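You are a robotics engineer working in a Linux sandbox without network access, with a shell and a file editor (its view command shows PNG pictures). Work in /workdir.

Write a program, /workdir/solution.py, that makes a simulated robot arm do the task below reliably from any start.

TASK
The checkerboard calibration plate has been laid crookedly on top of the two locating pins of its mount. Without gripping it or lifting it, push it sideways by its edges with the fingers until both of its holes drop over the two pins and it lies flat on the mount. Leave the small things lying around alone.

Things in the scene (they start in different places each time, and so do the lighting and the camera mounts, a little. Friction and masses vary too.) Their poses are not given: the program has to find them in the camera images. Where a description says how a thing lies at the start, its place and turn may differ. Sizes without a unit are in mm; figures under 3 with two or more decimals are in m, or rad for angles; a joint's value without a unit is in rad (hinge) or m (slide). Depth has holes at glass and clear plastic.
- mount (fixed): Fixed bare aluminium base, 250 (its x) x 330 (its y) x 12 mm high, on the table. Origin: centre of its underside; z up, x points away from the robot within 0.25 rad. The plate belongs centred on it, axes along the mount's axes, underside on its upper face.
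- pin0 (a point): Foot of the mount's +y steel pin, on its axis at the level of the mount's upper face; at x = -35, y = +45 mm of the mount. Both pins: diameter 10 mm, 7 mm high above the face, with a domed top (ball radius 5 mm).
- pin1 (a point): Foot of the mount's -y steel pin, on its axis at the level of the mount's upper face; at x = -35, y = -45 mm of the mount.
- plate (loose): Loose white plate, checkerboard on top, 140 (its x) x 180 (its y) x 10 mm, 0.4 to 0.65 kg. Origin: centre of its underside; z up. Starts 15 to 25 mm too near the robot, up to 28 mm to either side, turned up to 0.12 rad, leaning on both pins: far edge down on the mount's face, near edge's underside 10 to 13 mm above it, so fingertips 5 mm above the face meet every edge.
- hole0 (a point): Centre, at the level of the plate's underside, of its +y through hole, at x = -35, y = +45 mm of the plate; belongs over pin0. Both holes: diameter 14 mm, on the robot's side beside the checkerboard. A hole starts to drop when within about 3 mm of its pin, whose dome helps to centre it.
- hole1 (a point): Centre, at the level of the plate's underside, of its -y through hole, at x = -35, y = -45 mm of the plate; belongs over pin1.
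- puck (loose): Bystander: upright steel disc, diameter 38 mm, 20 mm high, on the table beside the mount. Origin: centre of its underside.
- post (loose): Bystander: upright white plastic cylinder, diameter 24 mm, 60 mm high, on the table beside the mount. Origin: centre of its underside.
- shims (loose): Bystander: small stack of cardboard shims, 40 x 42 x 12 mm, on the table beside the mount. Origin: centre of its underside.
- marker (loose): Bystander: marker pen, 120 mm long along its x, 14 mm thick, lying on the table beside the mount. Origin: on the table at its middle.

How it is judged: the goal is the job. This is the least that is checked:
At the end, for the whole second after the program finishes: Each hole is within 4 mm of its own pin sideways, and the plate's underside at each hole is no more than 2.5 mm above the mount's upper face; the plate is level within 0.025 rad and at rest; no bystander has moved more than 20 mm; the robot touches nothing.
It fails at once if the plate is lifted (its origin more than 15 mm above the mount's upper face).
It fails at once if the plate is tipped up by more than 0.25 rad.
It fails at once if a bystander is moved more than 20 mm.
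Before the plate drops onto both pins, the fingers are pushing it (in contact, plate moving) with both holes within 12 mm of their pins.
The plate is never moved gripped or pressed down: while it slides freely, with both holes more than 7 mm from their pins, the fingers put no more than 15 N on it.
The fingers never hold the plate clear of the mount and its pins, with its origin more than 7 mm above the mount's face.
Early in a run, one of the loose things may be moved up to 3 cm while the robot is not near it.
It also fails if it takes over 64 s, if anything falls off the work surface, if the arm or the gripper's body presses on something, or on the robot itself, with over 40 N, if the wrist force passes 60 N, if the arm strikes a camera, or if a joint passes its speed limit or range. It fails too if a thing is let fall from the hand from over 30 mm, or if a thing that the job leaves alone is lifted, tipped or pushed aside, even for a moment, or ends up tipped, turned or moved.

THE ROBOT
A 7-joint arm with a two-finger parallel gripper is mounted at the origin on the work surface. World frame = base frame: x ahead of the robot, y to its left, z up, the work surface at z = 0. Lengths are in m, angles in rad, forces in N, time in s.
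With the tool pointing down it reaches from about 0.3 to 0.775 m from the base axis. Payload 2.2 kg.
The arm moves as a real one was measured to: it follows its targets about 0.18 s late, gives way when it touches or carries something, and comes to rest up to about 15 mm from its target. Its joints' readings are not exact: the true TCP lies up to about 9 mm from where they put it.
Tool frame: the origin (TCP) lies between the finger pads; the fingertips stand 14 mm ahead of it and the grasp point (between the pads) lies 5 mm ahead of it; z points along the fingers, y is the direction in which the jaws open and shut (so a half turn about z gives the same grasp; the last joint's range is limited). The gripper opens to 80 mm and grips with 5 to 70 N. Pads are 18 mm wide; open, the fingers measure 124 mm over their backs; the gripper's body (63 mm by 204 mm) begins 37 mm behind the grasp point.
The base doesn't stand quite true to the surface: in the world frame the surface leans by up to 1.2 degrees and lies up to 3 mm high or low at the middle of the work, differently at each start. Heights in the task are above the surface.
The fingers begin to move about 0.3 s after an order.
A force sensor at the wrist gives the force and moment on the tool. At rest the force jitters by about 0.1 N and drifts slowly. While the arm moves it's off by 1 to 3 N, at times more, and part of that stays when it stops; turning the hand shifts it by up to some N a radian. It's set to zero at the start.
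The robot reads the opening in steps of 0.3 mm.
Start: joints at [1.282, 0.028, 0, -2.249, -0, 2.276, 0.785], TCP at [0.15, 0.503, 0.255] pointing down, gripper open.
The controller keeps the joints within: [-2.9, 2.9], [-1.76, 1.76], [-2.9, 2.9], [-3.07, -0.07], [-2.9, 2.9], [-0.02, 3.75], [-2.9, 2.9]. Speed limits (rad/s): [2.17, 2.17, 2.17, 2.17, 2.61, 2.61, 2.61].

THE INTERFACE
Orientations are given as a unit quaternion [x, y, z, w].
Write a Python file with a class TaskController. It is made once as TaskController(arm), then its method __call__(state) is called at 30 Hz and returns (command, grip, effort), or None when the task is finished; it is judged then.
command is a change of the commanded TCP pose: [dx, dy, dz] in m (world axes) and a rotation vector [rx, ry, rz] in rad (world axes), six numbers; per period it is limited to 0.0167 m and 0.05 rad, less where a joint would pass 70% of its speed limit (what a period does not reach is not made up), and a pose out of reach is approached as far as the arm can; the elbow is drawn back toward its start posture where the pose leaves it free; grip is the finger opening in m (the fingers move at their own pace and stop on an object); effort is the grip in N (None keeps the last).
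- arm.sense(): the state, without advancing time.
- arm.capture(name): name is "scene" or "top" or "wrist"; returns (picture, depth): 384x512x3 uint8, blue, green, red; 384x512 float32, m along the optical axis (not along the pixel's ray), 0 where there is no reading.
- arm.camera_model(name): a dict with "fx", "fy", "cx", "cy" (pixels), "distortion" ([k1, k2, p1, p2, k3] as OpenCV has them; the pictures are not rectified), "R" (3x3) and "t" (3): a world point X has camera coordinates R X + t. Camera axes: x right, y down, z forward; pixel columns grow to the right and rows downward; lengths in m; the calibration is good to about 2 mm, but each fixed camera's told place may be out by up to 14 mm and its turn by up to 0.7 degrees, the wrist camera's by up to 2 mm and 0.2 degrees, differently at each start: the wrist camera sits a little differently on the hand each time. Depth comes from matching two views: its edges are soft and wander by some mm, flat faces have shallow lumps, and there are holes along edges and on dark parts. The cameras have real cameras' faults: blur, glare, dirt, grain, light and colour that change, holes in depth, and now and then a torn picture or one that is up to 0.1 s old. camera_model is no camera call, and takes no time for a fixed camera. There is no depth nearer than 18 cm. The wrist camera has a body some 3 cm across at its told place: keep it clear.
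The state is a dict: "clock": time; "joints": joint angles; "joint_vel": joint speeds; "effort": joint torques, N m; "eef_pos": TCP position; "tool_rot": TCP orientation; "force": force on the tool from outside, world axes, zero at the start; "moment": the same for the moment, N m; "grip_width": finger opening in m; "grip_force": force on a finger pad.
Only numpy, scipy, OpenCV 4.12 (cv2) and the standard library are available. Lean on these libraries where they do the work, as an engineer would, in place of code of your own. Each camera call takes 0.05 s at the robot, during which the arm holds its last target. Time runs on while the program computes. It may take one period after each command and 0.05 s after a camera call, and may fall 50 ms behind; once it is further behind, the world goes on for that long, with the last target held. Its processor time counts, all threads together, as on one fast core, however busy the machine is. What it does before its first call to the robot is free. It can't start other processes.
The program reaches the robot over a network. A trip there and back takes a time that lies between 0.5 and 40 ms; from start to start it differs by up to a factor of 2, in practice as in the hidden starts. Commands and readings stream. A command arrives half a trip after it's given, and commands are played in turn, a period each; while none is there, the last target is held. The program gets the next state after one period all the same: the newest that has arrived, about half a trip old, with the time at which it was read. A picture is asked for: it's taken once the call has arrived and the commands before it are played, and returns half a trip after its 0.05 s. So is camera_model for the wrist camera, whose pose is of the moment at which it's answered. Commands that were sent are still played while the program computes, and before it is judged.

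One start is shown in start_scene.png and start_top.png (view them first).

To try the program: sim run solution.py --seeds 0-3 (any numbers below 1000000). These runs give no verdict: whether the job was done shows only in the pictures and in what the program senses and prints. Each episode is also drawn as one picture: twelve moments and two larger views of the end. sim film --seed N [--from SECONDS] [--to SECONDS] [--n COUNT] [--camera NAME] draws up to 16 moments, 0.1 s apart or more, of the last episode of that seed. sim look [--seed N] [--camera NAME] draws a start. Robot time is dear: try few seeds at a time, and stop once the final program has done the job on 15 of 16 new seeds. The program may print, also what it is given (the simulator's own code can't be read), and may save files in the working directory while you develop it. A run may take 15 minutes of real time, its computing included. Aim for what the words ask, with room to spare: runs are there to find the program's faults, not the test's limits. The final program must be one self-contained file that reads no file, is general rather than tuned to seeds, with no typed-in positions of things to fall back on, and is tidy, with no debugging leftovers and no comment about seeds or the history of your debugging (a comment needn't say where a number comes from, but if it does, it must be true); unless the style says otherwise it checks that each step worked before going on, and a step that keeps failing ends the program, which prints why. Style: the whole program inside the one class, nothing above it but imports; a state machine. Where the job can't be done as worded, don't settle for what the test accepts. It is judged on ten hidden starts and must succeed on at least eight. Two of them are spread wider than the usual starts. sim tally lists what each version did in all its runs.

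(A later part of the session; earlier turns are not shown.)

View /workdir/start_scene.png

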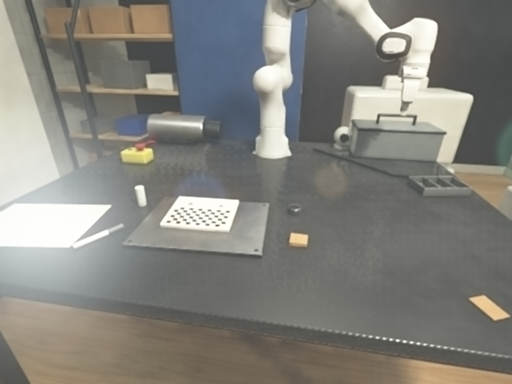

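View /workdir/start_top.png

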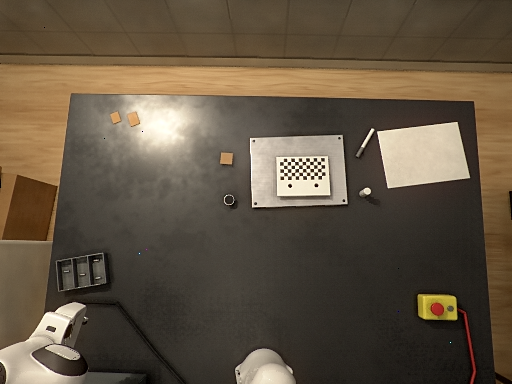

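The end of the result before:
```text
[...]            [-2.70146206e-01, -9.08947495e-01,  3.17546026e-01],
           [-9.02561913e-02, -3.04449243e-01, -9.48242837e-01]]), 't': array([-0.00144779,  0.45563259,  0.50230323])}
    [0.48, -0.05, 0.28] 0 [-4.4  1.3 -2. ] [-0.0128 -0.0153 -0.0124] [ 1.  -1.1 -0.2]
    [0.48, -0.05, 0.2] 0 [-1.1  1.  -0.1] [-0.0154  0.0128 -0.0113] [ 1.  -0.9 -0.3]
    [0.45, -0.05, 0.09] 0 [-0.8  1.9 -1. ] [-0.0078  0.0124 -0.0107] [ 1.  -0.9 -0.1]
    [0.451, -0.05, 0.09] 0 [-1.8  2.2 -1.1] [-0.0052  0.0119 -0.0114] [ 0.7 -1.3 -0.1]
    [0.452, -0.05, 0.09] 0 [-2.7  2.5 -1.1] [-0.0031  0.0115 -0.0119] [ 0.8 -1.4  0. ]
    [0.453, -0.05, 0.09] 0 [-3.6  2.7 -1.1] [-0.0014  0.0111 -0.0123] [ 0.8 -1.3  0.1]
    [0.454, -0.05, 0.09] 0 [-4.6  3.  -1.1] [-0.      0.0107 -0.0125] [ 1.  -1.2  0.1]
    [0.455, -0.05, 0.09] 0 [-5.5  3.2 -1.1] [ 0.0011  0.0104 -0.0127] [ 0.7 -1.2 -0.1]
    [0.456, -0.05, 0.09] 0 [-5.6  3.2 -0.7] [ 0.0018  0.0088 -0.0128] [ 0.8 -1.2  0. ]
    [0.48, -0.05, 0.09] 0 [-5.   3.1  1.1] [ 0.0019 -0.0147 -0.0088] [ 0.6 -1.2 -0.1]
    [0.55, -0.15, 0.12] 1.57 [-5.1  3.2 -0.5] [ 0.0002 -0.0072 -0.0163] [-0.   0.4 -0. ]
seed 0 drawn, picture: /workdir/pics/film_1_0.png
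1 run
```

```bash
cd /workdir; cat > v.py <<'E'
import pickle,glob,cv2,numpy as np
from scipy.spatial.transform import Rotation as Rot
np.set_printoptions(precision=4,suppress=True)
log,shots=pickle.load(open(sorted(glob.glob('data/p_*'))[-1],'rb'))
rows=[]
for n,im,d,m,st in shots:
    v,u=np.mgrid[:384,:512]; K=np.array([[m['fx'],0,m['cx']],[0,m['fy'],m['cy']],[0,0,1]])
    xy=cv2.undistortPoints(np.stack([u,v],-1).reshape(-1,1,2).astype(float),K,m['distortion']).reshape(384,512,2)
    P=(np.dstack([xy*d[...,None],d])-m['t'])@m['R']
    z=cv2.applyColorMap(np.clip((P[...,2]+.015)/.06*255,0,255).astype(np.uint8),cv2.COLORMAP_TURBO); z[d==0]=0
    rows.append(np.hstack([im,z]))
    if n=='wrist':
        Rt=Rot.from_quat(st['tool_rot']).as_matrix(); print(Rt.T@(-m['R'].T@m['t']-st['eef_pos']), Rot.from_matrix(Rt.T@m['R'].T).as_euler('zxy'))
cv2.imwrite('m.png',np.vstack([rows[0],rows[3],rows[5]]))
cv2.imwrite('m2.png',np.vstack(rows[6:9]))
E
python3 v.py
```

View /workdir/m.png

View /workdir/m2.png

```text
[ 0.0665  0.0014 -0.0789] [ 1.5709 -0.0002 -0.3196]
[ 0.0665  0.0014 -0.0789] [ 1.5709 -0.0002 -0.3196]
[ 0.0665  0.0014 -0.0789] [ 1.5709 -0.0002 -0.3196]
[ 0.0665  0.0014 -0.0789] [ 1.5709 -0.0002 -0.3196]
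[ 0.0665  0.0014 -0.0789] [ 1.5709 -0.0002 -0.3196]
[ 0.0665  0.0014 -0.0789] [ 1.5709 -0.0002 -0.3196]
```

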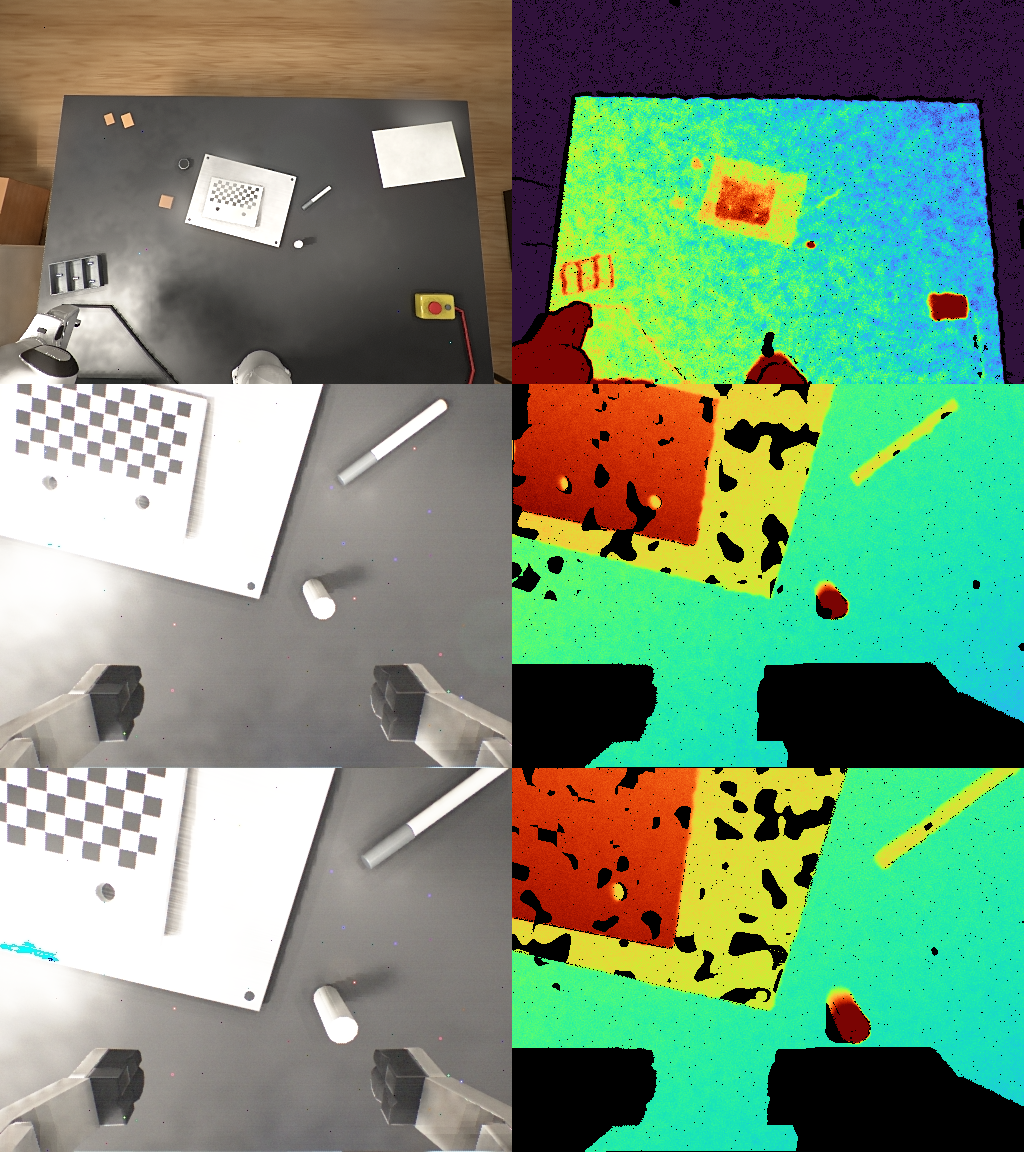

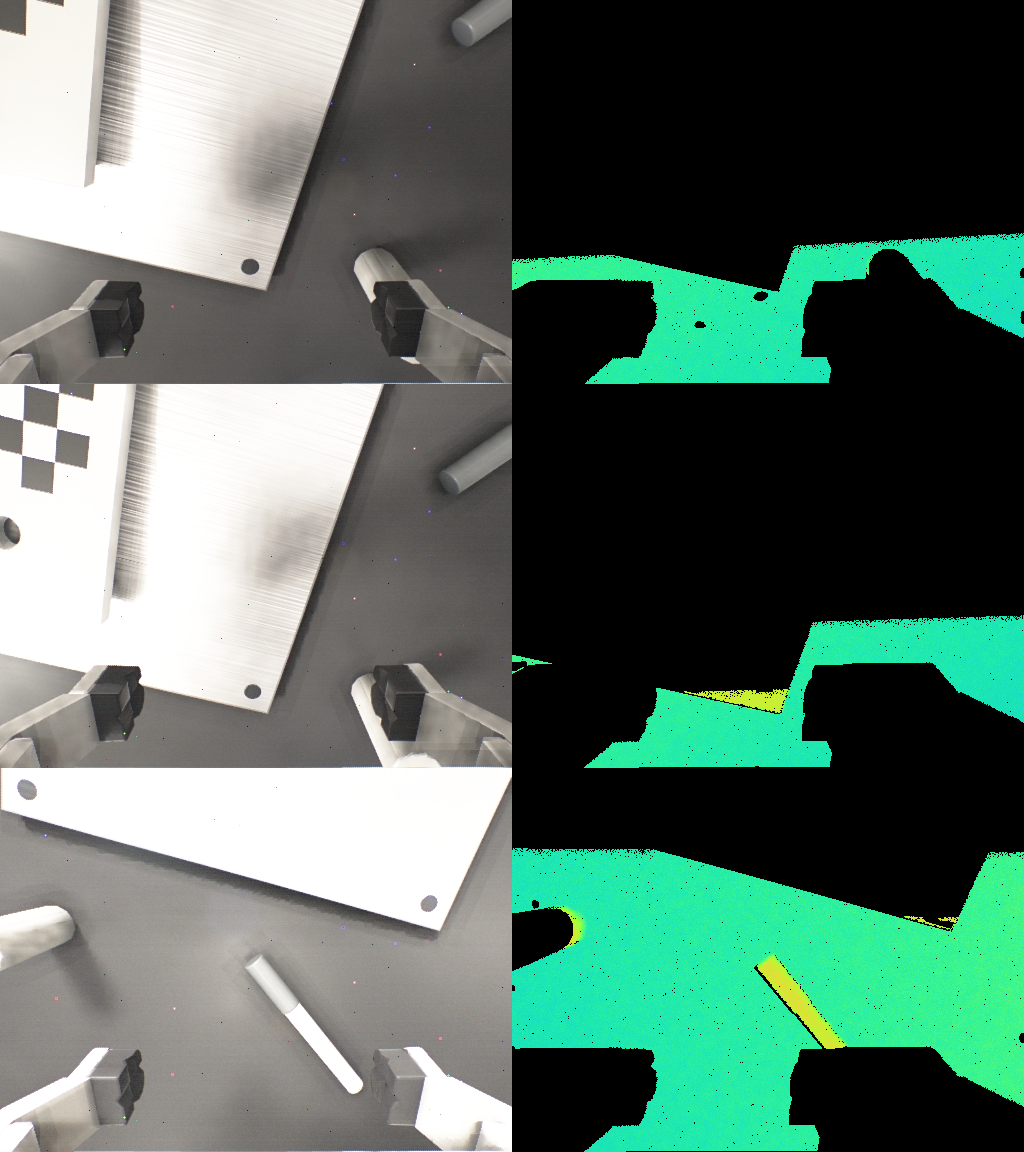

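```bash
cd /workdir; cat > v2.py <<'E'
import pickle,glob,cv2,numpy as np
from scipy.spatial.transform import Rotation as Rot
np.set_printoptions(precision=4,suppress=True,linewidth=200)
log,shots=pickle.load(open(sorted(glob.glob('data/p_*'))[0],'rb'))
for st,p in log[:130:4]+log[380:500:4]:
    if p is not None: print(round(st['clock'],3),p*1000,(st['eef_pos']-p)*1000,st['force'])
n,im,d,m,st=shots[3]
v,u=np.mgrid[:384,:512]; K=np.array([[m['fx'],0,m['cx']],[0,m['fy'],m['cy']],[0,0,1]])
xy=cv2.undistortPoints(np.stack([u,v],-1).reshape(-1,1,2).astype(float),K,m['distortion']).reshape(384,512,2)
P=(np.dstack([xy*d[...,None],d])-m['t'])@m['R']
Q=P[10:120,20:180][d[10:120,20:180]>0]; c=np.linalg.lstsq(np.c_[Q[:,:2],np.ones(len(Q))],Q[:,2],rcond=None)[0]; print(c,np.std(np.c_[Q[:,:2],np.ones(len(Q))]@c-Q[:,2]))
C=-m['R'].T@m['t']; nrm=np.r_[-c[:2],1]
def bp(u,v):
    r=np.r_[cv2.undistortPoints(np.array([[[u,v]]],float),K,m['distortion']).ravel(),1]@m['R']
    return C+r*(c[2]-nrm@C)/(nrm@r)
h0,h1=bp(49.5,99),bp(142.3,118); print(np.linalg.norm(h0-h1))
ey=(h0-h1)/np.linalg.norm(h0-h1); ez=nrm/np.linalg.norm(nrm); ex=np.cross(ey,ez); o=(h0+h1)/2+.035*ex
X,Y=np.mgrid[100:-100:-.2,100:-100:-.2]/1000
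W=o+X[...,None]*ex+Y[...,None]*ey
uv=cv2.projectPoints(W.reshape(-1,3),cv2.Rodrigues(m['R'])[0],m['t'],K,m['distortion'])[0].reshape(1000,1000,2).astype(np.float32)
O=cv2.remap(im,uv,None,cv2.INTER_CUBIC)
for k in range(0,1000,50): O[k,::4]=(0,0,255);O[::4,k]=(0,0,255)
cv2.imwrite('m.png',O)
E
python3 v2.py
```

View /workdir/m.png

```text
0.367 [151.0682 500.3696 253.0903] [-1.608   2.6911 -0.1325] [-0.0912 -0.2294 -0.1586]
0.5 [155.8621 492.3485 253.4824] [-6.3066 10.6576 -0.5513] [-0.1943  0.0372  0.1595]
0.633 [163.7482 479.1535 254.1276] [-11.8305  21.8898  -2.5086] [-0.6737  0.7664 -0.187 ]
0.767 [174.573  461.0415 255.0132] [-15.5142  32.9891  -6.3404] [-1.6161  0.4545  0.613 ]
0.9 [188.1257 438.365  256.1219] [-17.738   41.9989  -8.6176] [-0.6247  0.1722 -0.5246]
1.033 [204.1427 411.5654 257.4322] [-19.9335  49.2623  -8.6438] [0.1486 1.1641 0.5788]
1.167 [222.3121 381.1642 258.9187] [-22.4708  55.199   -7.7981] [ 0.3609  0.3506 -0.8221]
1.3 [242.2803 347.7534 260.5523] [-24.3649  59.7616  -7.116 ] [-1.1479  0.0862 -0.3276]
1.433 [263.6587 311.983  262.3012] [-25.2546  62.8795  -6.8359] [ 0.6317 -0.8464 -0.4801]
1.567 [286.0311 274.5494 264.1315] [-25.5769  64.749   -6.7955] [-0.3768  0.1439 -0.0553]
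1.7 [308.9621 236.1812 266.0075] [-25.5397  65.3806  -6.8222] [ 0.5302 -0.0356 -0.2947]
1.833 [332.0054 197.6251 267.8926] [-25.3586  64.7938  -6.8311] [ 0.5964  0.0633 -0.1733]
1.967 [354.7124 159.6316 269.7503] [-25.6091  62.9296  -6.699 ] [ 1.8685 -1.3735 -0.3306]
2.1 [376.6412 122.9403 271.5443] [-26.0484  60.3182  -6.3073] [ 0.6797 -0.5133  1.1142]
2.233 [397.365   88.2652 273.2397] [-28.705   56.4532  -7.8499] [ 1.0398 -0.0733 -0.1852]
2.367 [416.4803  56.2813 274.8035] [-32.2109  52.4402  -7.1803] [ 0.1112 -0.7608 -0.8343]
2.5 [433.6153  27.6111 276.2053] [-33.3415  47.9471  -3.664 ] [ 0.2764 -1.1096 -0.2037]
2.633 [448.4362   2.8126 277.4178] [-31.7963  41.7729  -1.3529] [ 0.9143 -1.3819  0.1562]
2.767 [460.6547 -17.6315 278.4174] [-28.4892  34.4721  -0.8478] [ 2.0156  0.1809 -1.0429]
2.9 [470.033  -33.3232 279.1846] [-24.0743  27.5934  -1.213 ] [ 1.605  -1.9609  0.3514]
3.033 [476.3885 -43.9571 279.7045] [-18.7002  20.4952  -1.7093] [ 1.6956 -1.9037  0.9321]
3.167 [479.5974 -49.3264 279.9671] [-12.9982  12.3094  -2.1877] [ 0.7833 -1.2904 -0.6978]
3.3 [480. -50. 280.] [-7.653   3.754  -2.4901] [ 1.2008 -1.7432 -0.419 ]
3.433 [480. -50. 280.] [-4.9857  0.273  -2.6634] [ 0.9206 -1.3638 -0.0487]
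3.567 [480. -50. 280.] [-4.3078  0.721  -2.6664] [ 0.7701 -1.1603 -0.0635]
3.7 [480. -50. 280.] [-4.2893  1.5563 -2.4301] [ 0.7899 -0.9496 -0.2658]
3.833 [480. -50. 280.] [-4.3309  1.6584 -2.1359] [ 0.7572 -1.2344 -0.1556]
3.967 [480. -50. 280.] [-4.3662  1.4556 -1.9957] [ 0.7389 -1.103  -0.3328]
4.1 [480. -50. 280.] [-4.3956  1.3444 -1.9893] [ 0.7099 -1.1466 -0.1993]
4.233 [480. -50. 280.] [-4.4164  1.3483 -2.0233] [ 0.9779 -1.063  -0.2201]
4.542 [480.     -50.     276.5418] [-4.4466  1.3626  1.3461] [ 0.7518 -0.9859 -0.1766]
4.675 [480.     -50.     266.7652] [-4.5233  1.4786 10.4725] [ 0.7207 -1.0719 -0.1383]
13.275 [462.7395 -50.      90.    ] [-8.3638  3.3816  1.5816] [ 0.7496 -1.185  -0.6087]
13.408 [464.2918 -50.      90.    ] [-8.6569  3.3974  2.1701] [ 0.6798 -1.1549 -0.1594]
13.542 [465.9162 -50.      90.    ] [-8.8211  3.3973  2.4006] [ 0.5228 -0.7366 -0.0404]
13.675 [467.5812 -50.      90.    ] [-8.858   3.381   2.3319] [ 0.9187 -1.0425 -0.0361]
13.808 [469.2543 -50.      90.    ] [-8.7804  3.3533  2.17  ] [ 0.5588 -1.1564  0.0593]
13.942 [470.9031 -50.      90.    ] [-8.6173  3.3197  2.0265] [ 0.3058 -0.9969 -0.0794]
14.075 [472.4953 -50.      90.    ] [-8.3982  3.2922  1.9132] [ 0.9959 -0.8215  0.0926]
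14.208 [474. -50.  90.] [-8.1338  3.2642  1.8144] [ 1.0009 -1.0598  0.2182]
14.342 [475.3879 -50.      90.    ] [-7.8257  3.2366  1.716 ] [ 0.7401 -1.1522 -0.097 ]
14.475 [476.6321 -50.      90.    ] [-7.4794  3.2073  1.6141] [ 0.9855 -1.2083  0.0245]
14.608 [477.7082 -50.      90.    ] [-7.1     3.1846  1.5079] [ 0.896  -1.3429 -0.0073]
14.742 [478.5954 -50.      90.    ] [-6.6918  3.1615  1.4083] [ 0.8267 -1.1826 -0.4314]
14.875 [479.2763 -50.      90.    ] [-6.3134  3.1475  1.3138] [ 0.9939 -1.2657 -0.2445]
15.008 [479.7378 -50.      90.    ] [-5.9359  3.1379  1.2622] [ 0.645  -1.1153 -0.0956]
15.142 [479.9708 -50.      90.    ] [-5.5382  3.1284  1.2338] [ 0.5315 -0.93   -0.1259]
15.275 [480. -50.  90.] [-5.1625  3.1192  1.2032] [ 0.9503 -1.2691 -0.0147]
15.408 [480. -50.  90.] [-4.9833  3.1151  1.1648] [ 0.8737 -1.3606  0.1884]
15.542 [480. -50.  90.] [-4.9515  3.114   1.1394] [ 0.776  -1.2222  0.0437]
15.675 [480. -50.  90.] [-4.9528  3.1185  1.1365] [ 0.9879 -1.3295  0.129 ]
15.808 [480. -50.  90.] [-4.9528  3.1257  1.1351] [ 0.7475 -1.5393 -0.0097]
15.942 [480. -50.  90.] [-4.9514  3.1285  1.1357] [ 0.7851 -1.042  -0.0746]
16.075 [480. -50.  90.] [-4.951   3.1342  1.1355] [ 0.6517 -1.1948  0.1126]
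16.208 [480. -50.  90.] [-4.9502  3.1388  1.1355] [ 0.6096 -1.2287 -0.1302]
16.442 [480.4901 -50.7002  90.2101] [-5.4398  3.8415  0.925 ] [ 0.6002 -1.3381 -0.1137]
16.575 [481.9468 -52.7812  90.8344] [-6.7377  5.8685  0.394 ] [ 0.7152 -1.1001 -0.1947]
16.708 [484.3293 -56.1847  91.8554] [-8.3176  8.6522 -0.1892] [ 0.7282 -0.3462 -0.0683]
16.842 [487.5707 -60.8153  93.2446] [-9.8693 10.8902 -0.6635] [ 1.4683 -0.6564 -0.0797]
16.975 [491.5804 -66.5435  94.963 ] [-11.2845  12.322   -1.031 ] [ 0.4265 -0.7626 -0.0498]
17.108 [496.2461 -73.2087  96.9626] [-12.5254  13.4292  -1.3489] [ 0.7669 -0.3637  1.1725]
17.242 [501.437  -80.6242  99.1873] [-13.5566  14.4402  -1.629 ] [ 0.8422 -1.0544  0.0888]
[-0.0516  0.0278  0.0644] 0.0017406718880016566
0.09013237690740386
```

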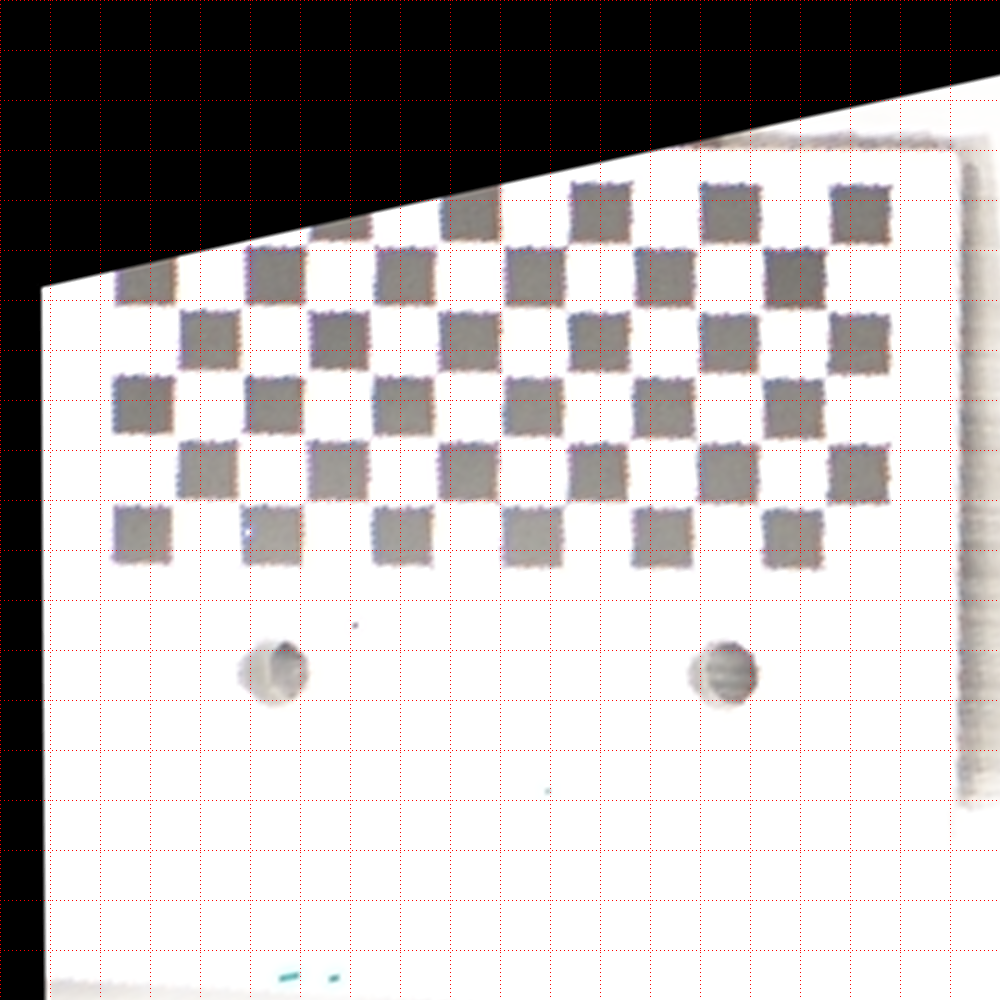

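```bash
cd /workdir; cat > solution.py <<'E'
import cv2
import numpy as np
from scipy.optimize import least_squares
from scipy.spatial.transform import Rotation


class TaskController:
    """Seats the calibration plate on its pins by pushing its edges with both open fingers.

    LOCATE -> SURVEY -> ALIGN -> DESCEND -> PUSH -> BACK_OFF -> SURVEY -> ... -> DONE
    (MOVE carries the hand between them.)

    The pins are hidden, so SURVEY measures the plate against the mount's outline in one wrist
    picture, where the errors of arm and camera cancel. ALIGN sees the unmoved plate again from
    close by, which carries that measurement down to where the hand works. PUSH then steers on
    the checkerboard: first across to line the holes up with the pins, then on to the pins.

    Poses are 4x4 matrices. The frames of mount and plate lie at the centre of their top faces.
    Units are m, rad, N and s.
    """

    # The things
    MOUNT_HALF = np.array([0.125, 0.165])
    MOUNT_HEIGHT = 0.012
    PLATE_HALF = np.array([0.070, 0.090])
    PLATE_THICKNESS = 0.010
    HOLES = np.array([[-0.035, 0.045], [-0.035, -0.045]])  # also the pins, in the mount's frame
    HOLE_RADIUS = 0.007
    SQUARE = 0.013  # the checkerboard's layout is measured from wrist pictures
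    BOARD_CORNER = np.array([-0.014, -0.078])
    BOARD_SQUARES = (6, 12)

    # The robot
    PERIOD = 1 / 30
    OPENING = 0.08
    TIP_AHEAD = 0.014
    FINGER_HALF_WIDTH = 0.009
    FINGER_ROW = 272  # the fingers hide parts of the wrist picture below this row
    ARM_LAG = 0.2
    GAIN_P = 0.8
    GAIN_I = 4.0
    TRIM_LIMIT = np.array([0.02, 0.02, 0.02, 0.06, 0.06, 0.06])

    # The job
    SURVEY_HEIGHT = 0.27  # TCP above the mount
    CLEAR_HEIGHT = 0.035  # fingertips above the mount, clear of the plate
    PUSH_HEIGHT = 0.005  # fingertips above the mount while pushing
    STANDOFF = 0.009
    PUSH_SPEED = 0.012
    MAX_SLANT = 0.45  # sideways per forward travel that the fingers' friction can steer
    MAX_CURVE = 10.0  # turn per forward travel that keeps both fingers on the edge
    FORCE_LIMIT = 9.0
    MAX_RETRIES = 5
    MAX_PUSHES = 5
    LAST_PUSH_START = 51.0
    LAST_PUSH_END = 58.0

    def __init__(self, arm):
        self.arm = arm
        self.mount_model = self._mount_model()
        self.plate_model = self._plate_model()
        self.now = arm.sense()
        self.lenses = {name: self._lens(name) for name in ("top", "wrist")}
        hand = self._hand()
        self.hand_to_camera = np.linalg.inv(hand) @ self.lenses["wrist"]["pose"]

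        self.ref = np.r_[hand[:3, 3], self._yaw(hand)]  # wanted TCP: x, y, z, yaw
        self.expected = self.ref.copy()  # the reference as late as the arm follows it
        self.level = Rotation.identity()  # lean of the surface
        self.sent_pos = hand[:3, 3].copy()
        self.sent_rot = Rotation.from_matrix(hand[:3, :3])
        self.trim = np.zeros(6)
        self.error = np.zeros(6)
        self.precise = False

        self.mount = None
        self.plate = None
        self.pushes = 0
        self.setbacks = 0
        self.handlers = {
            "LOCATE": self._locate, "MOVE": self._move, "SURVEY": self._survey,
            "ALIGN": self._align, "DESCEND": self._descend, "PUSH": self._push,
            "BACK_OFF": self._back_off,
        }
        self._enter("LOCATE")

    def __call__(self, state):
        dt = np.clip(state["clock"] - self.now["clock"], self.PERIOD, 0.15)
        self.now = state
        self.ticks += 1
        self.handlers[self.state]()
        if self.state == "DONE":
            return None
        return self._servo(dt), self.OPENING, None

    # ---------------------------------------------------------------- states

    def _enter(self, state):
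        self.state = state
        self.entered = self.now["clock"]
        self.ticks = 0
        self.retries = 0

    def _elapsed(self):
        return self.now["clock"] - self.entered

    def _finish(self, message):
        print(message)
        self._enter("DONE")

    def _out_of_retries(self):
        self.retries += 1
        return self.retries >= self.MAX_RETRIES

    def _locate(self):
        """Find the mount roughly with the top camera."""
        middle_of_reach = self._pose([0.55, 0.0, 0.0])
        mount = self._search_mount(self._look("top"), middle_of_reach, 0.35, 0.4, 0.0)
        if mount is not None:
            self.mount = mount
            self._start_move(self._survey_point(), "SURVEY")
        elif self._out_of_retries():
            self._finish("Giving up: the top camera does not show the mount.")

    def _start_move(self, goal, then):
        self.move_from, self.move_to, self.after_move = self.ref.copy(), goal, then
        span = goal - self.ref
        duration = max(0.5 + np.linalg.norm(span[:3]) / 0.28, abs(span[3]) / 0.8)
        self.move_ticks = int(duration / self.PERIOD)
        self.precise = False
        self._enter("MOVE")

    def _move(self):
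        """Travel through free space, then let the arm come to rest."""
        share = (1 - np.cos(np.pi * min(self.ticks / self.move_ticks, 1))) / 2
        self.ref = self.move_from + share * (self.move_to - self.move_from)
        waited = (self.ticks - self.move_ticks) * self.PERIOD
        self.precise = waited > 0.2 and self.after_move == "ALIGN"
        arrived = np.linalg.norm(self.error[:3]) < (0.003 if self.precise else 0.025)
        if waited > 0.5 and arrived and (waited > 1.0 or self._still()):
            self._enter(self.after_move)
        elif waited > 3.0:
            self._finish("Giving up: the arm does not reach its target.")

    def _survey(self):
        """Measure the plate against the mount, then finish or choose the next push."""
        first, second = self._measure(), self._measure()
        if first is None or second is None or np.abs(
                self._hole_offsets(*first) - self._hole_offsets(*second)).max() > 0.0012:
            if self._out_of_retries():
                self._setback("the mount and the plate cannot be measured")
            return
        self.mount, self.plate = second
        offsets = self._hole_offsets(self.mount, self.plate)
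        lean = np.arccos(min(1.0, self.mount[:3, 2] @ self.plate[:3, 2]))
        report = f"holes at {np.round(offsets * 1000, 1).tolist()} mm from the pins, lean {lean:.3f}"
        if self._seated(offsets) and lean < 0.018:
            self._finish(f"Plate seated: {report}.")
        elif self.pushes >= self.MAX_PUSHES or self.now["clock"] > self.LAST_PUSH_START:
            self._finish(f"Giving up: not seated after {self.pushes} pushes: {report}.")
        else:
            print(f"Survey: {report}.")
            self._plan_push()
            self._start_move(self._push_start(self.CLEAR_HEIGHT), "ALIGN")

    def _setback(self, why):
        """Survey again, from a slightly different place in case glare was the trouble."""
        self.setbacks += 1
        if self.setbacks > 3 or self.now["clock"] > self.LAST_PUSH_END:
            self._finish(f"Giving up: {why}.")
        else:
            print(f"Looking again: {why}.")
            self._start_move(self._survey_point(), "SURVEY")

    def _plan_push(self):
        """Choose the direction of the push and the plate's goal, in the mount's frame."""
        relative = np.linalg.inv(self.mount) @ self.plate
        x, y = self._apply(relative, [0, 0, -self.PLATE_THICKNESS])[:2]
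        turn = self._yaw(relative)
        across = abs(y) > max(0.002, 0.12 * abs(x)) or abs(y) > abs(x)
        self.direction = np.array([0.0, -np.sign(y)] if across else [-np.sign(x), 0.0])
        if across and abs(x) > 0.005:
            most = 0.5 * self.MAX_CURVE * abs(y)
            self.goal = self._pose([x, 0, 0], turn - np.clip(turn, -most, most))
        else:
            self.goal = np.eye(4)
        self.edge = np.r_[-self.direction * self.PLATE_HALF, -self.PLATE_THICKNESS]
        self.heading = np.arctan2(self.direction[1], self.direction[0])
        if self.direction[0] < 0:
            self.heading = np.pi  # the half turn that the last joint has room for
        self.level = Rotation.align_vectors([self.mount[:3, 2]], [[0, 0, 1]])[0]

    def _align(self):
        """See the plate from close by and move the mount's estimate along with it."""
        view = self._look("wrist")
        guess = self._match(view, view["pattern"](), self.plate, self.plate_model, 0.009,
                            np.linspace(-0.03, 0.03, 3))[0]
        plate = self._fit(view, guess, self.plate_model)
        if plate is None:
            if self._out_of_retries():
                self._setback("the plate is not where the survey put it")
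            return
        in_view = np.r_[self.edge[:2] + 0.055 * self.direction, 0]
        shift = (self._pose(self._apply(plate, in_view), self._yaw(plate) - self._yaw(self.plate))
                 @ self._pose(-self._apply(self.plate, in_view)))
        self.mount, self.plate = shift @ self.mount, plate
        self.move_from, self.move_to = self.ref.copy(), self._push_start(self.PUSH_HEIGHT)
        self.force_zero = self.now["force"].copy()
        self._enter("DESCEND")

    def _descend(self):
        """Lower the fingers beside the edge, feeling for anything in the way."""
        share = (1 - np.cos(np.pi * min(self.ticks * self.PERIOD / 1.1, 1))) / 2
        self.ref = self.move_from + share * (self.move_to - self.move_from)
        if self._load() > self.FORCE_LIMIT:
            self._start_back_off("the fingers met something on the way down")
        elif self._elapsed() > 1.4 and abs(self.error[2]) < 0.001:
            self.force_zero = self.now["force"].copy()
            self.pushes += 1
            self.first_gap = None
            self._enter("PUSH")
        elif self._elapsed() > 4.0:
            self._start_back_off("the fingers did not reach the pushing height")

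    def _push(self):
        """Steer the middle of the pushed edge to its goal, turning the hand on the way."""
        if self._load() > self.FORCE_LIMIT:
            return self._start_back_off("the plate resists")
        if self._elapsed() > 12.0 or self.now["clock"] > self.LAST_PUSH_END:
            return self._start_back_off("the push ran out of time")
        goal = self.mount @ self.goal
        forward = goal[:3, :2] @ self.direction
        sideways = np.cross(goal[:3, 2], forward)

        if self.ticks % 4 == 1 or self.retries:
            plate = self._track()
            if plate is None:
                if self._out_of_retries():
                    self._start_back_off("the checkerboard was lost from sight")
                return
            self.plate, self.retries = plate, 0
            to_go = self._apply(goal, self.edge) - self._apply(plate, self.edge)
            gap = to_go @ forward
            if gap < 0.0003 or self._seated(self._hole_offsets(self.mount, plate)):
                return self._start_back_off()
            if self.first_gap is None:
                self.first_gap = gap
            self.touching = gap < self.first_gap - 0.001
            self.hand_goal = self.now["eef_pos"] + to_go + 0.0005 * forward

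        ahead = self.hand_goal - self.ref[:3]
        step = np.clip(0.3 * ahead @ forward, 0, self.PUSH_SPEED * self.PERIOD)
        self.ref[:3] += step * forward
        if self.touching:
            horizon = max(ahead @ forward - 0.004, 0.003)
            slant = np.clip(ahead @ sideways / horizon, -self.MAX_SLANT, self.MAX_SLANT)
            turn = self._yaw(goal) + self.heading - self.ref[3]
            self.ref[:3] += step * slant * sideways
            self.ref[3] += step * np.clip(turn / horizon, -self.MAX_CURVE, self.MAX_CURVE)

    def _start_back_off(self, why=None):
        if why:
            print(f"Backing off: {why}.")
        self.ref[:3] = self.expected[:3] = self.now["eef_pos"]
        self._enter("BACK_OFF")

    def _back_off(self):
        """Leave the edge before rising, so that the fingers cannot drag the plate up."""
        if self.ticks <= 12:
            self.ref[:2] -= 0.0008 * np.array([np.cos(self.ref[3]), np.sin(self.ref[3])])
        elif self.ticks > 16:
            self.ref[2] += 0.003
        if self.ticks >= 28:
            self._start_move(self._survey_point(), "SURVEY")

    # ---------------------------------------------------------------- motion

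    def _servo(self, dt):
        """The command that follows the reference; PI feedback makes up for joint friction."""
        self.expected += (self.ref - self.expected) * min(1.0, dt / self.ARM_LAG)
        twist = self._tool_rotation(self.expected[3]) * Rotation.from_quat(self.now["tool_rot"]).inv()
        self.error = np.r_[self.expected[:3] - self.now["eef_pos"], twist.as_rotvec()]
        offset = self.trim
        if self.precise:
            self.trim = np.clip(self.trim + self.GAIN_I * dt * self.error,
                                -self.TRIM_LIMIT, self.TRIM_LIMIT)
            offset = self.trim + self.GAIN_P * self.error
        else:
            self.trim = 0.95 * self.trim
        rotation = Rotation.from_rotvec(offset[3:]) * self._tool_rotation(self.ref[3])
        move = self._capped(self.ref[:3] + offset[:3] - self.sent_pos, 0.016)
        turn = self._capped((rotation * self.sent_rot.inv()).as_rotvec(), 0.048)
        self.sent_pos = self.sent_pos + move
        self.sent_rot = Rotation.from_rotvec(turn) * self.sent_rot
        return np.r_[move, turn]

    def _tool_rotation(self, yaw):
        return self.level * Rotation.from_euler("xz", [np.pi, yaw])

    def _survey_point(self):
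        aside = (0.0, 0.03, -0.03, 0.0)[self.setbacks]
        height = self.SURVEY_HEIGHT + 0.02 * self.setbacks
        return np.r_[self._apply(self.mount, [0, aside, height]), self._yaw(self.mount)]

    def _push_start(self, tip_height):
        """The TCP square to the pushed edge and just outside its middle."""
        outside = self.edge - np.r_[self.direction, 0] * (self.FINGER_HALF_WIDTH + self.STANDOFF)
        point = self._apply(np.linalg.inv(self.mount) @ self.plate, outside)
        point[2] = tip_height + self.TIP_AHEAD
        return np.r_[self._apply(self.mount, point), self._yaw(self.plate) + self.heading]

    def _hand(self):
        hand = self._pose(self.now["eef_pos"])
        hand[:3, :3] = Rotation.from_quat(self.now["tool_rot"]).as_matrix()
        return hand

    def _still(self):
        return np.abs(self.now["joint_vel"]).max() < 0.015

    def _load(self):
        return np.linalg.norm(self.now["force"] - self.force_zero)

    # ---------------------------------------------------------------- perception

    def _hole_offsets(self, mount, plate):
        """Each hole's lower end relative to its pin's foot, in the mount's frame."""
        holes = np.c_[self.HOLES, np.full(2, -self.PLATE_THICKNESS)]
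        return self._apply(np.linalg.inv(mount) @ plate, holes) - np.c_[self.HOLES, np.zeros(2)]

    @staticmethod
    def _seated(offsets):
        return np.linalg.norm(offsets[:, :2], axis=1).max() < 0.0035 and offsets[:, 2].max() < 0.0018

    def _measure(self):
        """The poses of mount and plate from one wrist picture, or None."""
        view = self._look("wrist")
        guess = self._search_mount(view, self.mount, 0.06, 0.06, 0.04)
        if guess is None:
            return None
        self.mount = guess
        mount = self._fit(view, guess, self.mount_model, use_depth=True)
        if mount is None:
            return None
        guess = self._match(view, view["pattern"](), mount @ self._pose([0, 0, 0.012]),
                            self.plate_model, 0.07, np.linspace(-0.3, 0.3, 17))[0]
        plate = self._fit(view, guess, self.plate_model, use_depth=True)
        return None if plate is None else (mount, plate)

    def _track(self):
        """The plate's pose from close by, starting from the last one; None if it is lost."""
        view = self._look("wrist")
        plate = self._fit(view, self.plate, self.plate_model)
        if plate is None:
            guess = self._match(view, view["pattern"](), self.plate, self.plate_model, 0.007, [0.0])[0]
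            plate = self._fit(view, guess, self.plate_model)
        return plate

    def _lens(self, name):
        """A camera's pinhole matrix, undistortion maps, pixel rays and present pose."""
        model = self.arm.camera_model(name)
        matrix = np.array([[model["fx"], 0, model["cx"]], [0, model["fy"], model["cy"]], [0, 0, 1]])
        maps = cv2.initUndistortRectifyMap(matrix, np.asarray(model["distortion"]), None, matrix,
                                           (512, 384), cv2.CV_32FC1)
        rows, columns = np.mgrid[:384, :512]
        rays = np.dstack([columns, rows, np.ones_like(rows)]) @ np.linalg.inv(matrix).T
        to_camera = self._pose(model["t"])
        to_camera[:3, :3] = model["R"]
        return {"matrix": matrix, "maps": maps, "rays": rays, "pose": np.linalg.inv(to_camera)}

    def _look(self, name):
        """An undistorted picture with its depth and the camera's pose."""
        picture, depth = self.arm.capture(name)
        self.now = self.arm.sense()
        view = dict(self.lenses[name])
        if name == "wrist":
            view["pose"] = self._hand() @ self.hand_to_camera
        grey = cv2.cvtColor(cv2.medianBlur(picture, 3), cv2.COLOR_BGR2GRAY).astype(np.float32)
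        view["grey"] = cv2.remap(grey, *view["maps"], cv2.INTER_LINEAR, borderMode=cv2.BORDER_REPLICATE)
        view["depth"] = cv2.remap(depth, *view["maps"], cv2.INTER_NEAREST)
        view["pattern"] = lambda: view["grey"]
        return view

    def _cloud(self, view, frame, stride):
        """The view's depth readings as points in the given frame."""
        depth = view["depth"][::stride, ::stride]
        points = view["rays"][::stride, ::stride][depth > 0] * depth[depth > 0, None]
        return self._apply(np.linalg.inv(frame) @ view["pose"], points)

    def _search_mount(self, view, guess, reach, swing, margin):
        """The mount's rough pose from the step it makes in the table, or None.

        With a margin, points that near the guess are left out when the table is fitted.
        """
        points = self._cloud(view, guess, 4)
        keep = (np.abs(points) < [0.3, 0.45, 0.06]).all(axis=1)
        if margin:
            keep &= (np.abs(points[:, :2]) > self.MOUNT_HALF + margin).any(axis=1)
        points = points[keep]
        if len(points) < 200:
            return None
        design = np.c_[points[:, :2], np.ones(len(points))]
        slope_x, slope_y, height = least_squares(
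            lambda plane: design @ plane - points[:, 2], [0, 0, np.median(points[:, 2])],
            jac=lambda plane: design.copy(), loss="cauchy", f_scale=0.003, max_nfev=15).x
        face = self._nudged(guess, [0, 0, height + self.MOUNT_HEIGHT, slope_y, -slope_x, 0])

        row = (np.linalg.inv(face) @ view["pose"])[2]
        above = view["rays"] @ row[:3] * view["depth"] + row[3]
        raised = np.clip(1 + 2 * above / self.MOUNT_HEIGHT, -1, 1)
        raised[above > 0.04] = -1
        raised[view["depth"] <= 0] = 0
        turns = np.arange(-swing, swing + 0.001, 0.02 if margin else 0.04)
        mount, score = self._match(view, raised.astype(np.float32), face, self.mount_model, reach, turns)
        return mount if score > 0.3 else None

    def _match(self, view, image, guess, model, reach, turns):
        """Slide and turn a model's template in the guess's plane; the best pose and its score."""
        template, pitch = model["template"], model["pitch"]
        size = np.array(template.shape[::-1]) + 2 * int(reach / pitch)
        corner = -(size - 1) / 2 * pitch
        grid_to_plane = np.array([[pitch, 0, corner[0]], [0, pitch, corner[1]], [0, 0, 0], [0, 0, 1]])
        best_pose, best_score = guess, -np.inf
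        for turn in turns:
            pose = guess @ self._pose([0, 0, 0], turn)
            homography = view["matrix"] @ (np.linalg.inv(view["pose"]) @ pose)[:3] @ grid_to_plane
            flat = cv2.warpPerspective(image, homography, tuple(size),
                                       flags=cv2.INTER_LINEAR | cv2.WARP_INVERSE_MAP,
                                       borderValue=float("nan"))
            flat = np.nan_to_num(model["prepare"](flat))
            _, score, _, place = cv2.minMaxLoc(cv2.matchTemplate(flat, template, cv2.TM_CCORR))
            if score > best_score:
                shift = (np.array(place) - int(reach / pitch)) * pitch
                best_pose, best_score = pose @ self._pose([*shift, 0]), score
        return best_pose, best_score / np.abs(template).sum()

    def _find_edges(self, view, pose, model, reach):
        """Seek each model edge along its normal: which are in view, found, and their rays."""
        steps = np.linspace(-reach, reach, 25)
        probes = model["points"][:, None] + steps[:, None] * model["normals"][:, None]
        projection = view["matrix"] @ (np.linalg.inv(view["pose"]) @ pose)[:3]
        pixels = probes @ projection[:, :2].T + projection[:, 3]
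        pixels = (pixels[..., :2] / pixels[..., 2:]).astype(np.float32)
        visible = ((pixels > 1) & (pixels < [510, self.FINGER_ROW])).all(axis=(1, 2))
        profiles = cv2.remap(view["grey"], pixels, None, cv2.INTER_LINEAR)
        rise = cv2.GaussianBlur(np.gradient(profiles, axis=1), (7, 1), 1.3)
        peak = rise.argmax(axis=1)
        weights = np.clip(rise - 0.5 * rise.max(axis=1, keepdims=True), 0, None)
        weights *= np.abs(np.arange(len(steps)) - peak[:, None]) <= 4
        contrast = (rise * (weights > 0)).sum(axis=1)
        found = visible & (contrast > 6) & (peak > 1) & (peak < len(steps) - 2)
        weights = weights[found] / weights[found].sum(axis=1, keepdims=True)
        places = (pixels[found] * weights[..., None]).sum(axis=1)
        rays = np.c_[places, np.ones(len(places))] @ np.linalg.inv(view["matrix"]).T
        return visible, found, rays

    def _fit(self, view, guess, model, use_depth=False):
        """Refine a pose on the model's edges, and on its face's depth; None if it fits badly."""
        pose = guess
        for reach in model["reaches"]:
            visible, found, rays = self._find_edges(view, pose, model, reach)
            if found.sum() < 30:
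                return None
            points, normals = model["points"][found], model["normals"][found]
            camera = np.linalg.inv(pose) @ view["pose"]
            face = np.empty((0, 3))
            if use_depth:
                face = self._cloud(view, pose, 5)
                face = face[model["on_face"](np.abs(face[:, :2])) & (np.abs(face[:, 2]) < 0.008)]

            def residuals(p):
                """p: change of pose, and how far bright areas bleed over their edges."""
                back = np.linalg.inv(self._nudged(np.eye(4), p[:6]))
                eye = back @ camera
                lines = rays @ eye[:3, :3].T
                hits = eye[:2, 3] - lines[:, :2] * (eye[2, 3] / lines[:, 2:])
                edge_misses = ((hits - points) * normals).sum(axis=1) + p[6]
                heights = face @ back[2, :3] + back[2, 3]
                return np.r_[edge_misses / 0.0004, heights / 0.001, p[3:5] / 0.05, p[6] / 0.001]

            result = least_squares(residuals, np.zeros(7), loss="cauchy", x_scale="jac",
                                   ftol=1e-3, max_nfev=8)
            pose = self._nudged(pose, result.x[:6])
        agreeing = np.abs(result.fun[:len(points)]) < 2.0
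        return pose if model["accept"](agreeing, normals, visible.sum()) else None

    def _mount_model(self):
        """The mount's outline (normals point to the brighter side) and its step in height."""
        points, normals = [], []
        for normal in np.array([[1, 0], [-1, 0], [0, 1], [0, -1]]):
            along = np.linspace(-0.94, 0.94, 50)[:, None] * normal[::-1]
            points.append((along - normal) * self.MOUNT_HALF)
            normals.append(np.tile(normal, (50, 1)))
        pitch = 0.004
        grid = np.abs(self._grid(self.MOUNT_HALF + 0.03, pitch))
        template = np.where((grid < self.MOUNT_HALF).all(axis=2), 1, -1).astype(np.float32)

        def accept(agreeing, found_normals, _):
            sides, counts = np.unique(found_normals[agreeing], axis=0, return_counts=True)
            return len(sides) == 4 and counts.min() >= 10 and counts.sum() >= 100

        return {
            "points": np.vstack(points), "normals": np.vstack(normals), "reaches": (0.008, 0.004),
            "template": template, "pitch": pitch, "prepare": lambda flat: flat, "accept": accept,
            "on_face": lambda xy: ((xy < self.MOUNT_HALF - 0.008).all(axis=1)
                                   & (xy > [0.100, 0.130]).any(axis=1)),
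        }

    def _plate_model(self):
        """The edges of the dark squares and the holes, and the pattern that they make."""
        pitch = 0.0015
        grid = self._grid(self.PLATE_HALF, pitch)
        pattern = np.full(grid.shape[:2], 200, np.float32)
        points, normals = [], []
        for cell in np.ndindex(self.BOARD_SQUARES):
            if sum(cell) % 2:
                centre = self.BOARD_CORNER + (np.array(cell) + 0.5) * self.SQUARE
                pattern[(np.abs(grid - centre) < self.SQUARE / 2).all(axis=2)] = 50
                for normal in np.array([[1, 0], [-1, 0], [0, 1], [0, -1]]):
                    for along in (-0.22, 0.0, 0.22):
                        points.append(centre + (normal / 2 + along * normal[::-1]) * self.SQUARE)
                        normals.append(normal)
        for hole in self.HOLES:
            pattern[np.linalg.norm(grid - hole, axis=2) < self.HOLE_RADIUS] = 120
            for angle in np.arange(16) * np.pi / 8:
                normals.append(np.array([np.cos(angle), np.sin(angle)]))
                points.append(hole + self.HOLE_RADIUS * normals[-1])
        return {
            "points": np.array(points), "normals": np.array(normals), "reaches": (0.0045, 0.0025),
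            "template": self._local_contrast(pattern), "pitch": pitch, "prepare": self._local_contrast,
            "accept": lambda agreeing, _, visible: agreeing.sum() >= max(30, 0.6 * visible),
            "on_face": lambda xy: (xy < self.PLATE_HALF - 0.008).all(axis=1),
        }

    # ---------------------------------------------------------------- helpers

    @staticmethod
    def _local_contrast(image):
        """Brightness against its surroundings, in -1..1; unseen (NaN) pixels give 0."""
        seen = np.isfinite(image).astype(np.float32)
        image = np.nan_to_num(image)
        mean = cv2.blur(image, (17, 17)) / (cv2.blur(seen, (17, 17)) + 1e-6)
        return np.clip((image - mean) / 25, -1, 1) * seen

    @staticmethod
    def _grid(half, pitch):
        x, y = (np.arange(-n, n + 1) * pitch for n in (half / pitch).astype(int))
        return np.dstack(np.meshgrid(x, y))

    @staticmethod
    def _pose(position, yaw=0.0):
        pose = np.eye(4)
        pose[:2, :2] = [[np.cos(yaw), -np.sin(yaw)], [np.sin(yaw), np.cos(yaw)]]
        pose[:3, 3] = position
        return pose

    @staticmethod
    def _nudged(pose, change):
        """A pose shifted and turned (rotation vector) in its own frame."""
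        step = np.eye(4)
        step[:3, :3] = cv2.Rodrigues(np.array(change[3:], float))[0]
        step[:3, 3] = change[:3]
        return pose @ step

    @staticmethod
    def _apply(pose, points):
        return np.asarray(points) @ pose[:3, :3].T + pose[:3, 3]

    @staticmethod
    def _yaw(pose):
        return np.arctan2(pose[1, 0], pose[0, 0])

    @staticmethod
    def _capped(vector, limit):
        return vector * min(1.0, limit / max(np.linalg.norm(vector), 1e-12))
E
sed -i 's/view\["pattern"\]()/view["grey"]/; /view\["pattern"\] = /d' solution.py
cat > dbg_tail.py <<'E'

import pickle, time
_Base = TaskController
class _Arm:
    def __init__(s, arm): s.a=arm; s.last=None
    def capture(s,n): s.last=s.a.capture(n); return s.last
    def sense(s): return s.a.sense()
    def camera_model(s,n): return s.a.camera_model(n)
class TaskController(_Base):
    def __init__(s, arm):
        s.D=dict(log=[],shots=[],fits=[],models={n:arm.camera_model(n) for n in('top','wrist')},s0=arm.sense())
        super().__init__(_Arm(arm))
    def _look(s,n):
        v=super()._look(n); s.D['shots'].append(dict(name=n,state=s.state,im=s.arm.last[0],d=s.arm.last[1] if s.state!='PUSH' else None,st=s.now,mount=s.mount,plate=s.plate,fits=[],pose=v['pose'])); return v
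    def _fit(s,view,guess,model,**k):
        r=super()._fit(view,guess,model,**k); s.D['shots'][-1]['fits'].append((model is s.mount_model,guess,r)); return r
    def _enter(s,st):
        super()._enter(st); s.D.setdefault('ev',[]).append((round(s.now['clock'],1),st))
    def __call__(s,st):
        r=super().__call__(st)
        s.D['log'].append((s.state,st,s.ref.copy(),s.error.copy(),s.trim.copy()))
        if r is None:
            f=f'/workdir/data/r_{int(time.time()*1000)}.pkl'; pickle.dump(s.D,open(f,'wb')); print(f, ' '.join(f'{b}@{a}' for a,b in s.D['ev']))
        return r
E
cat > t0.py <<'E'
import pickle,glob,numpy as np,time,cv2
from solution import TaskController as T
np.set_printoptions(precision=4,suppress=True,linewidth=200)
log,shots=pickle.load(open(sorted(glob.glob('data/p_*'))[0],'rb'))
class A:
    i=2
    def sense(s): return shots[s.i][4]
    def camera_model(s,n): return shots[0 if n=='top' else 2][3]
    def capture(s,n): return shots[s.i][1:3]
a=A(); c=T(a); a.i=0
t=time.time(); c._locate(); print(c.mount,time.time()-t)
a.i=3; v=c._look('wrist'); t=time.time(); m=c._search_mount(v,c.mount,.06,.06,.04); print(m,time.time()-t)
t=time.time();g,s=c._match(v,v['grey'],m@c._pose([0,0,.012]),c.plate_model,.07,np.linspace(-.3,.3,17)); print(g,s,time.time()-t)
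t=time.time();p=c._fit(v,g,c.plate_model,True); print(p,time.time()-t, c._hole_offsets(m,p))
a.i=5; v=c._look('wrist'); t=time.time();print(c._fit(v,p,c.plate_model),time.time()-t)
E
OMP_NUM_THREADS=1 python3 t0.py
```

```text
[[ 0.9713  0.2377  0.0055  0.569 ]
 [-0.2376  0.9713 -0.0127  0.0777]
 [-0.0083  0.0111  0.9999  0.0197]
 [ 0.      0.      0.      1.    ]] 0.06736564636230469
[[ 0.961   0.2764 -0.0131  0.5756]
 [-0.2765  0.9609 -0.0107  0.0716]
 [ 0.0096  0.0139  0.9999  0.0227]
 [ 0.      0.      0.      1.    ]] 0.026386022567749023
[[ 0.9706  0.2402 -0.0131  0.5652]
 [-0.2403  0.9706 -0.0107  0.0987]
 [ 0.0102  0.0135  0.9999  0.0349]
 [ 0.      0.      0.      1.    ]] 0.67753047 0.053545236587524414
[[ 0.9724  0.2257  0.0587  0.5647]
 [-0.2244  0.9741 -0.0287  0.0973]
 [-0.0636  0.0147  0.9979  0.0382]
 [ 0.      0.      0.      1.    ]] 0.033570289611816406 [[-0.0204  0.02    0.008 ]
 [-0.0157  0.0201  0.0079]]
[[ 0.9726  0.2249  0.0589  0.5645]
 [-0.2236  0.9743 -0.0286  0.0975]
 [-0.0638  0.0146  0.9979  0.0377]
 [ 0.      0.      0.      1.    ]] 0.021068811416625977
```

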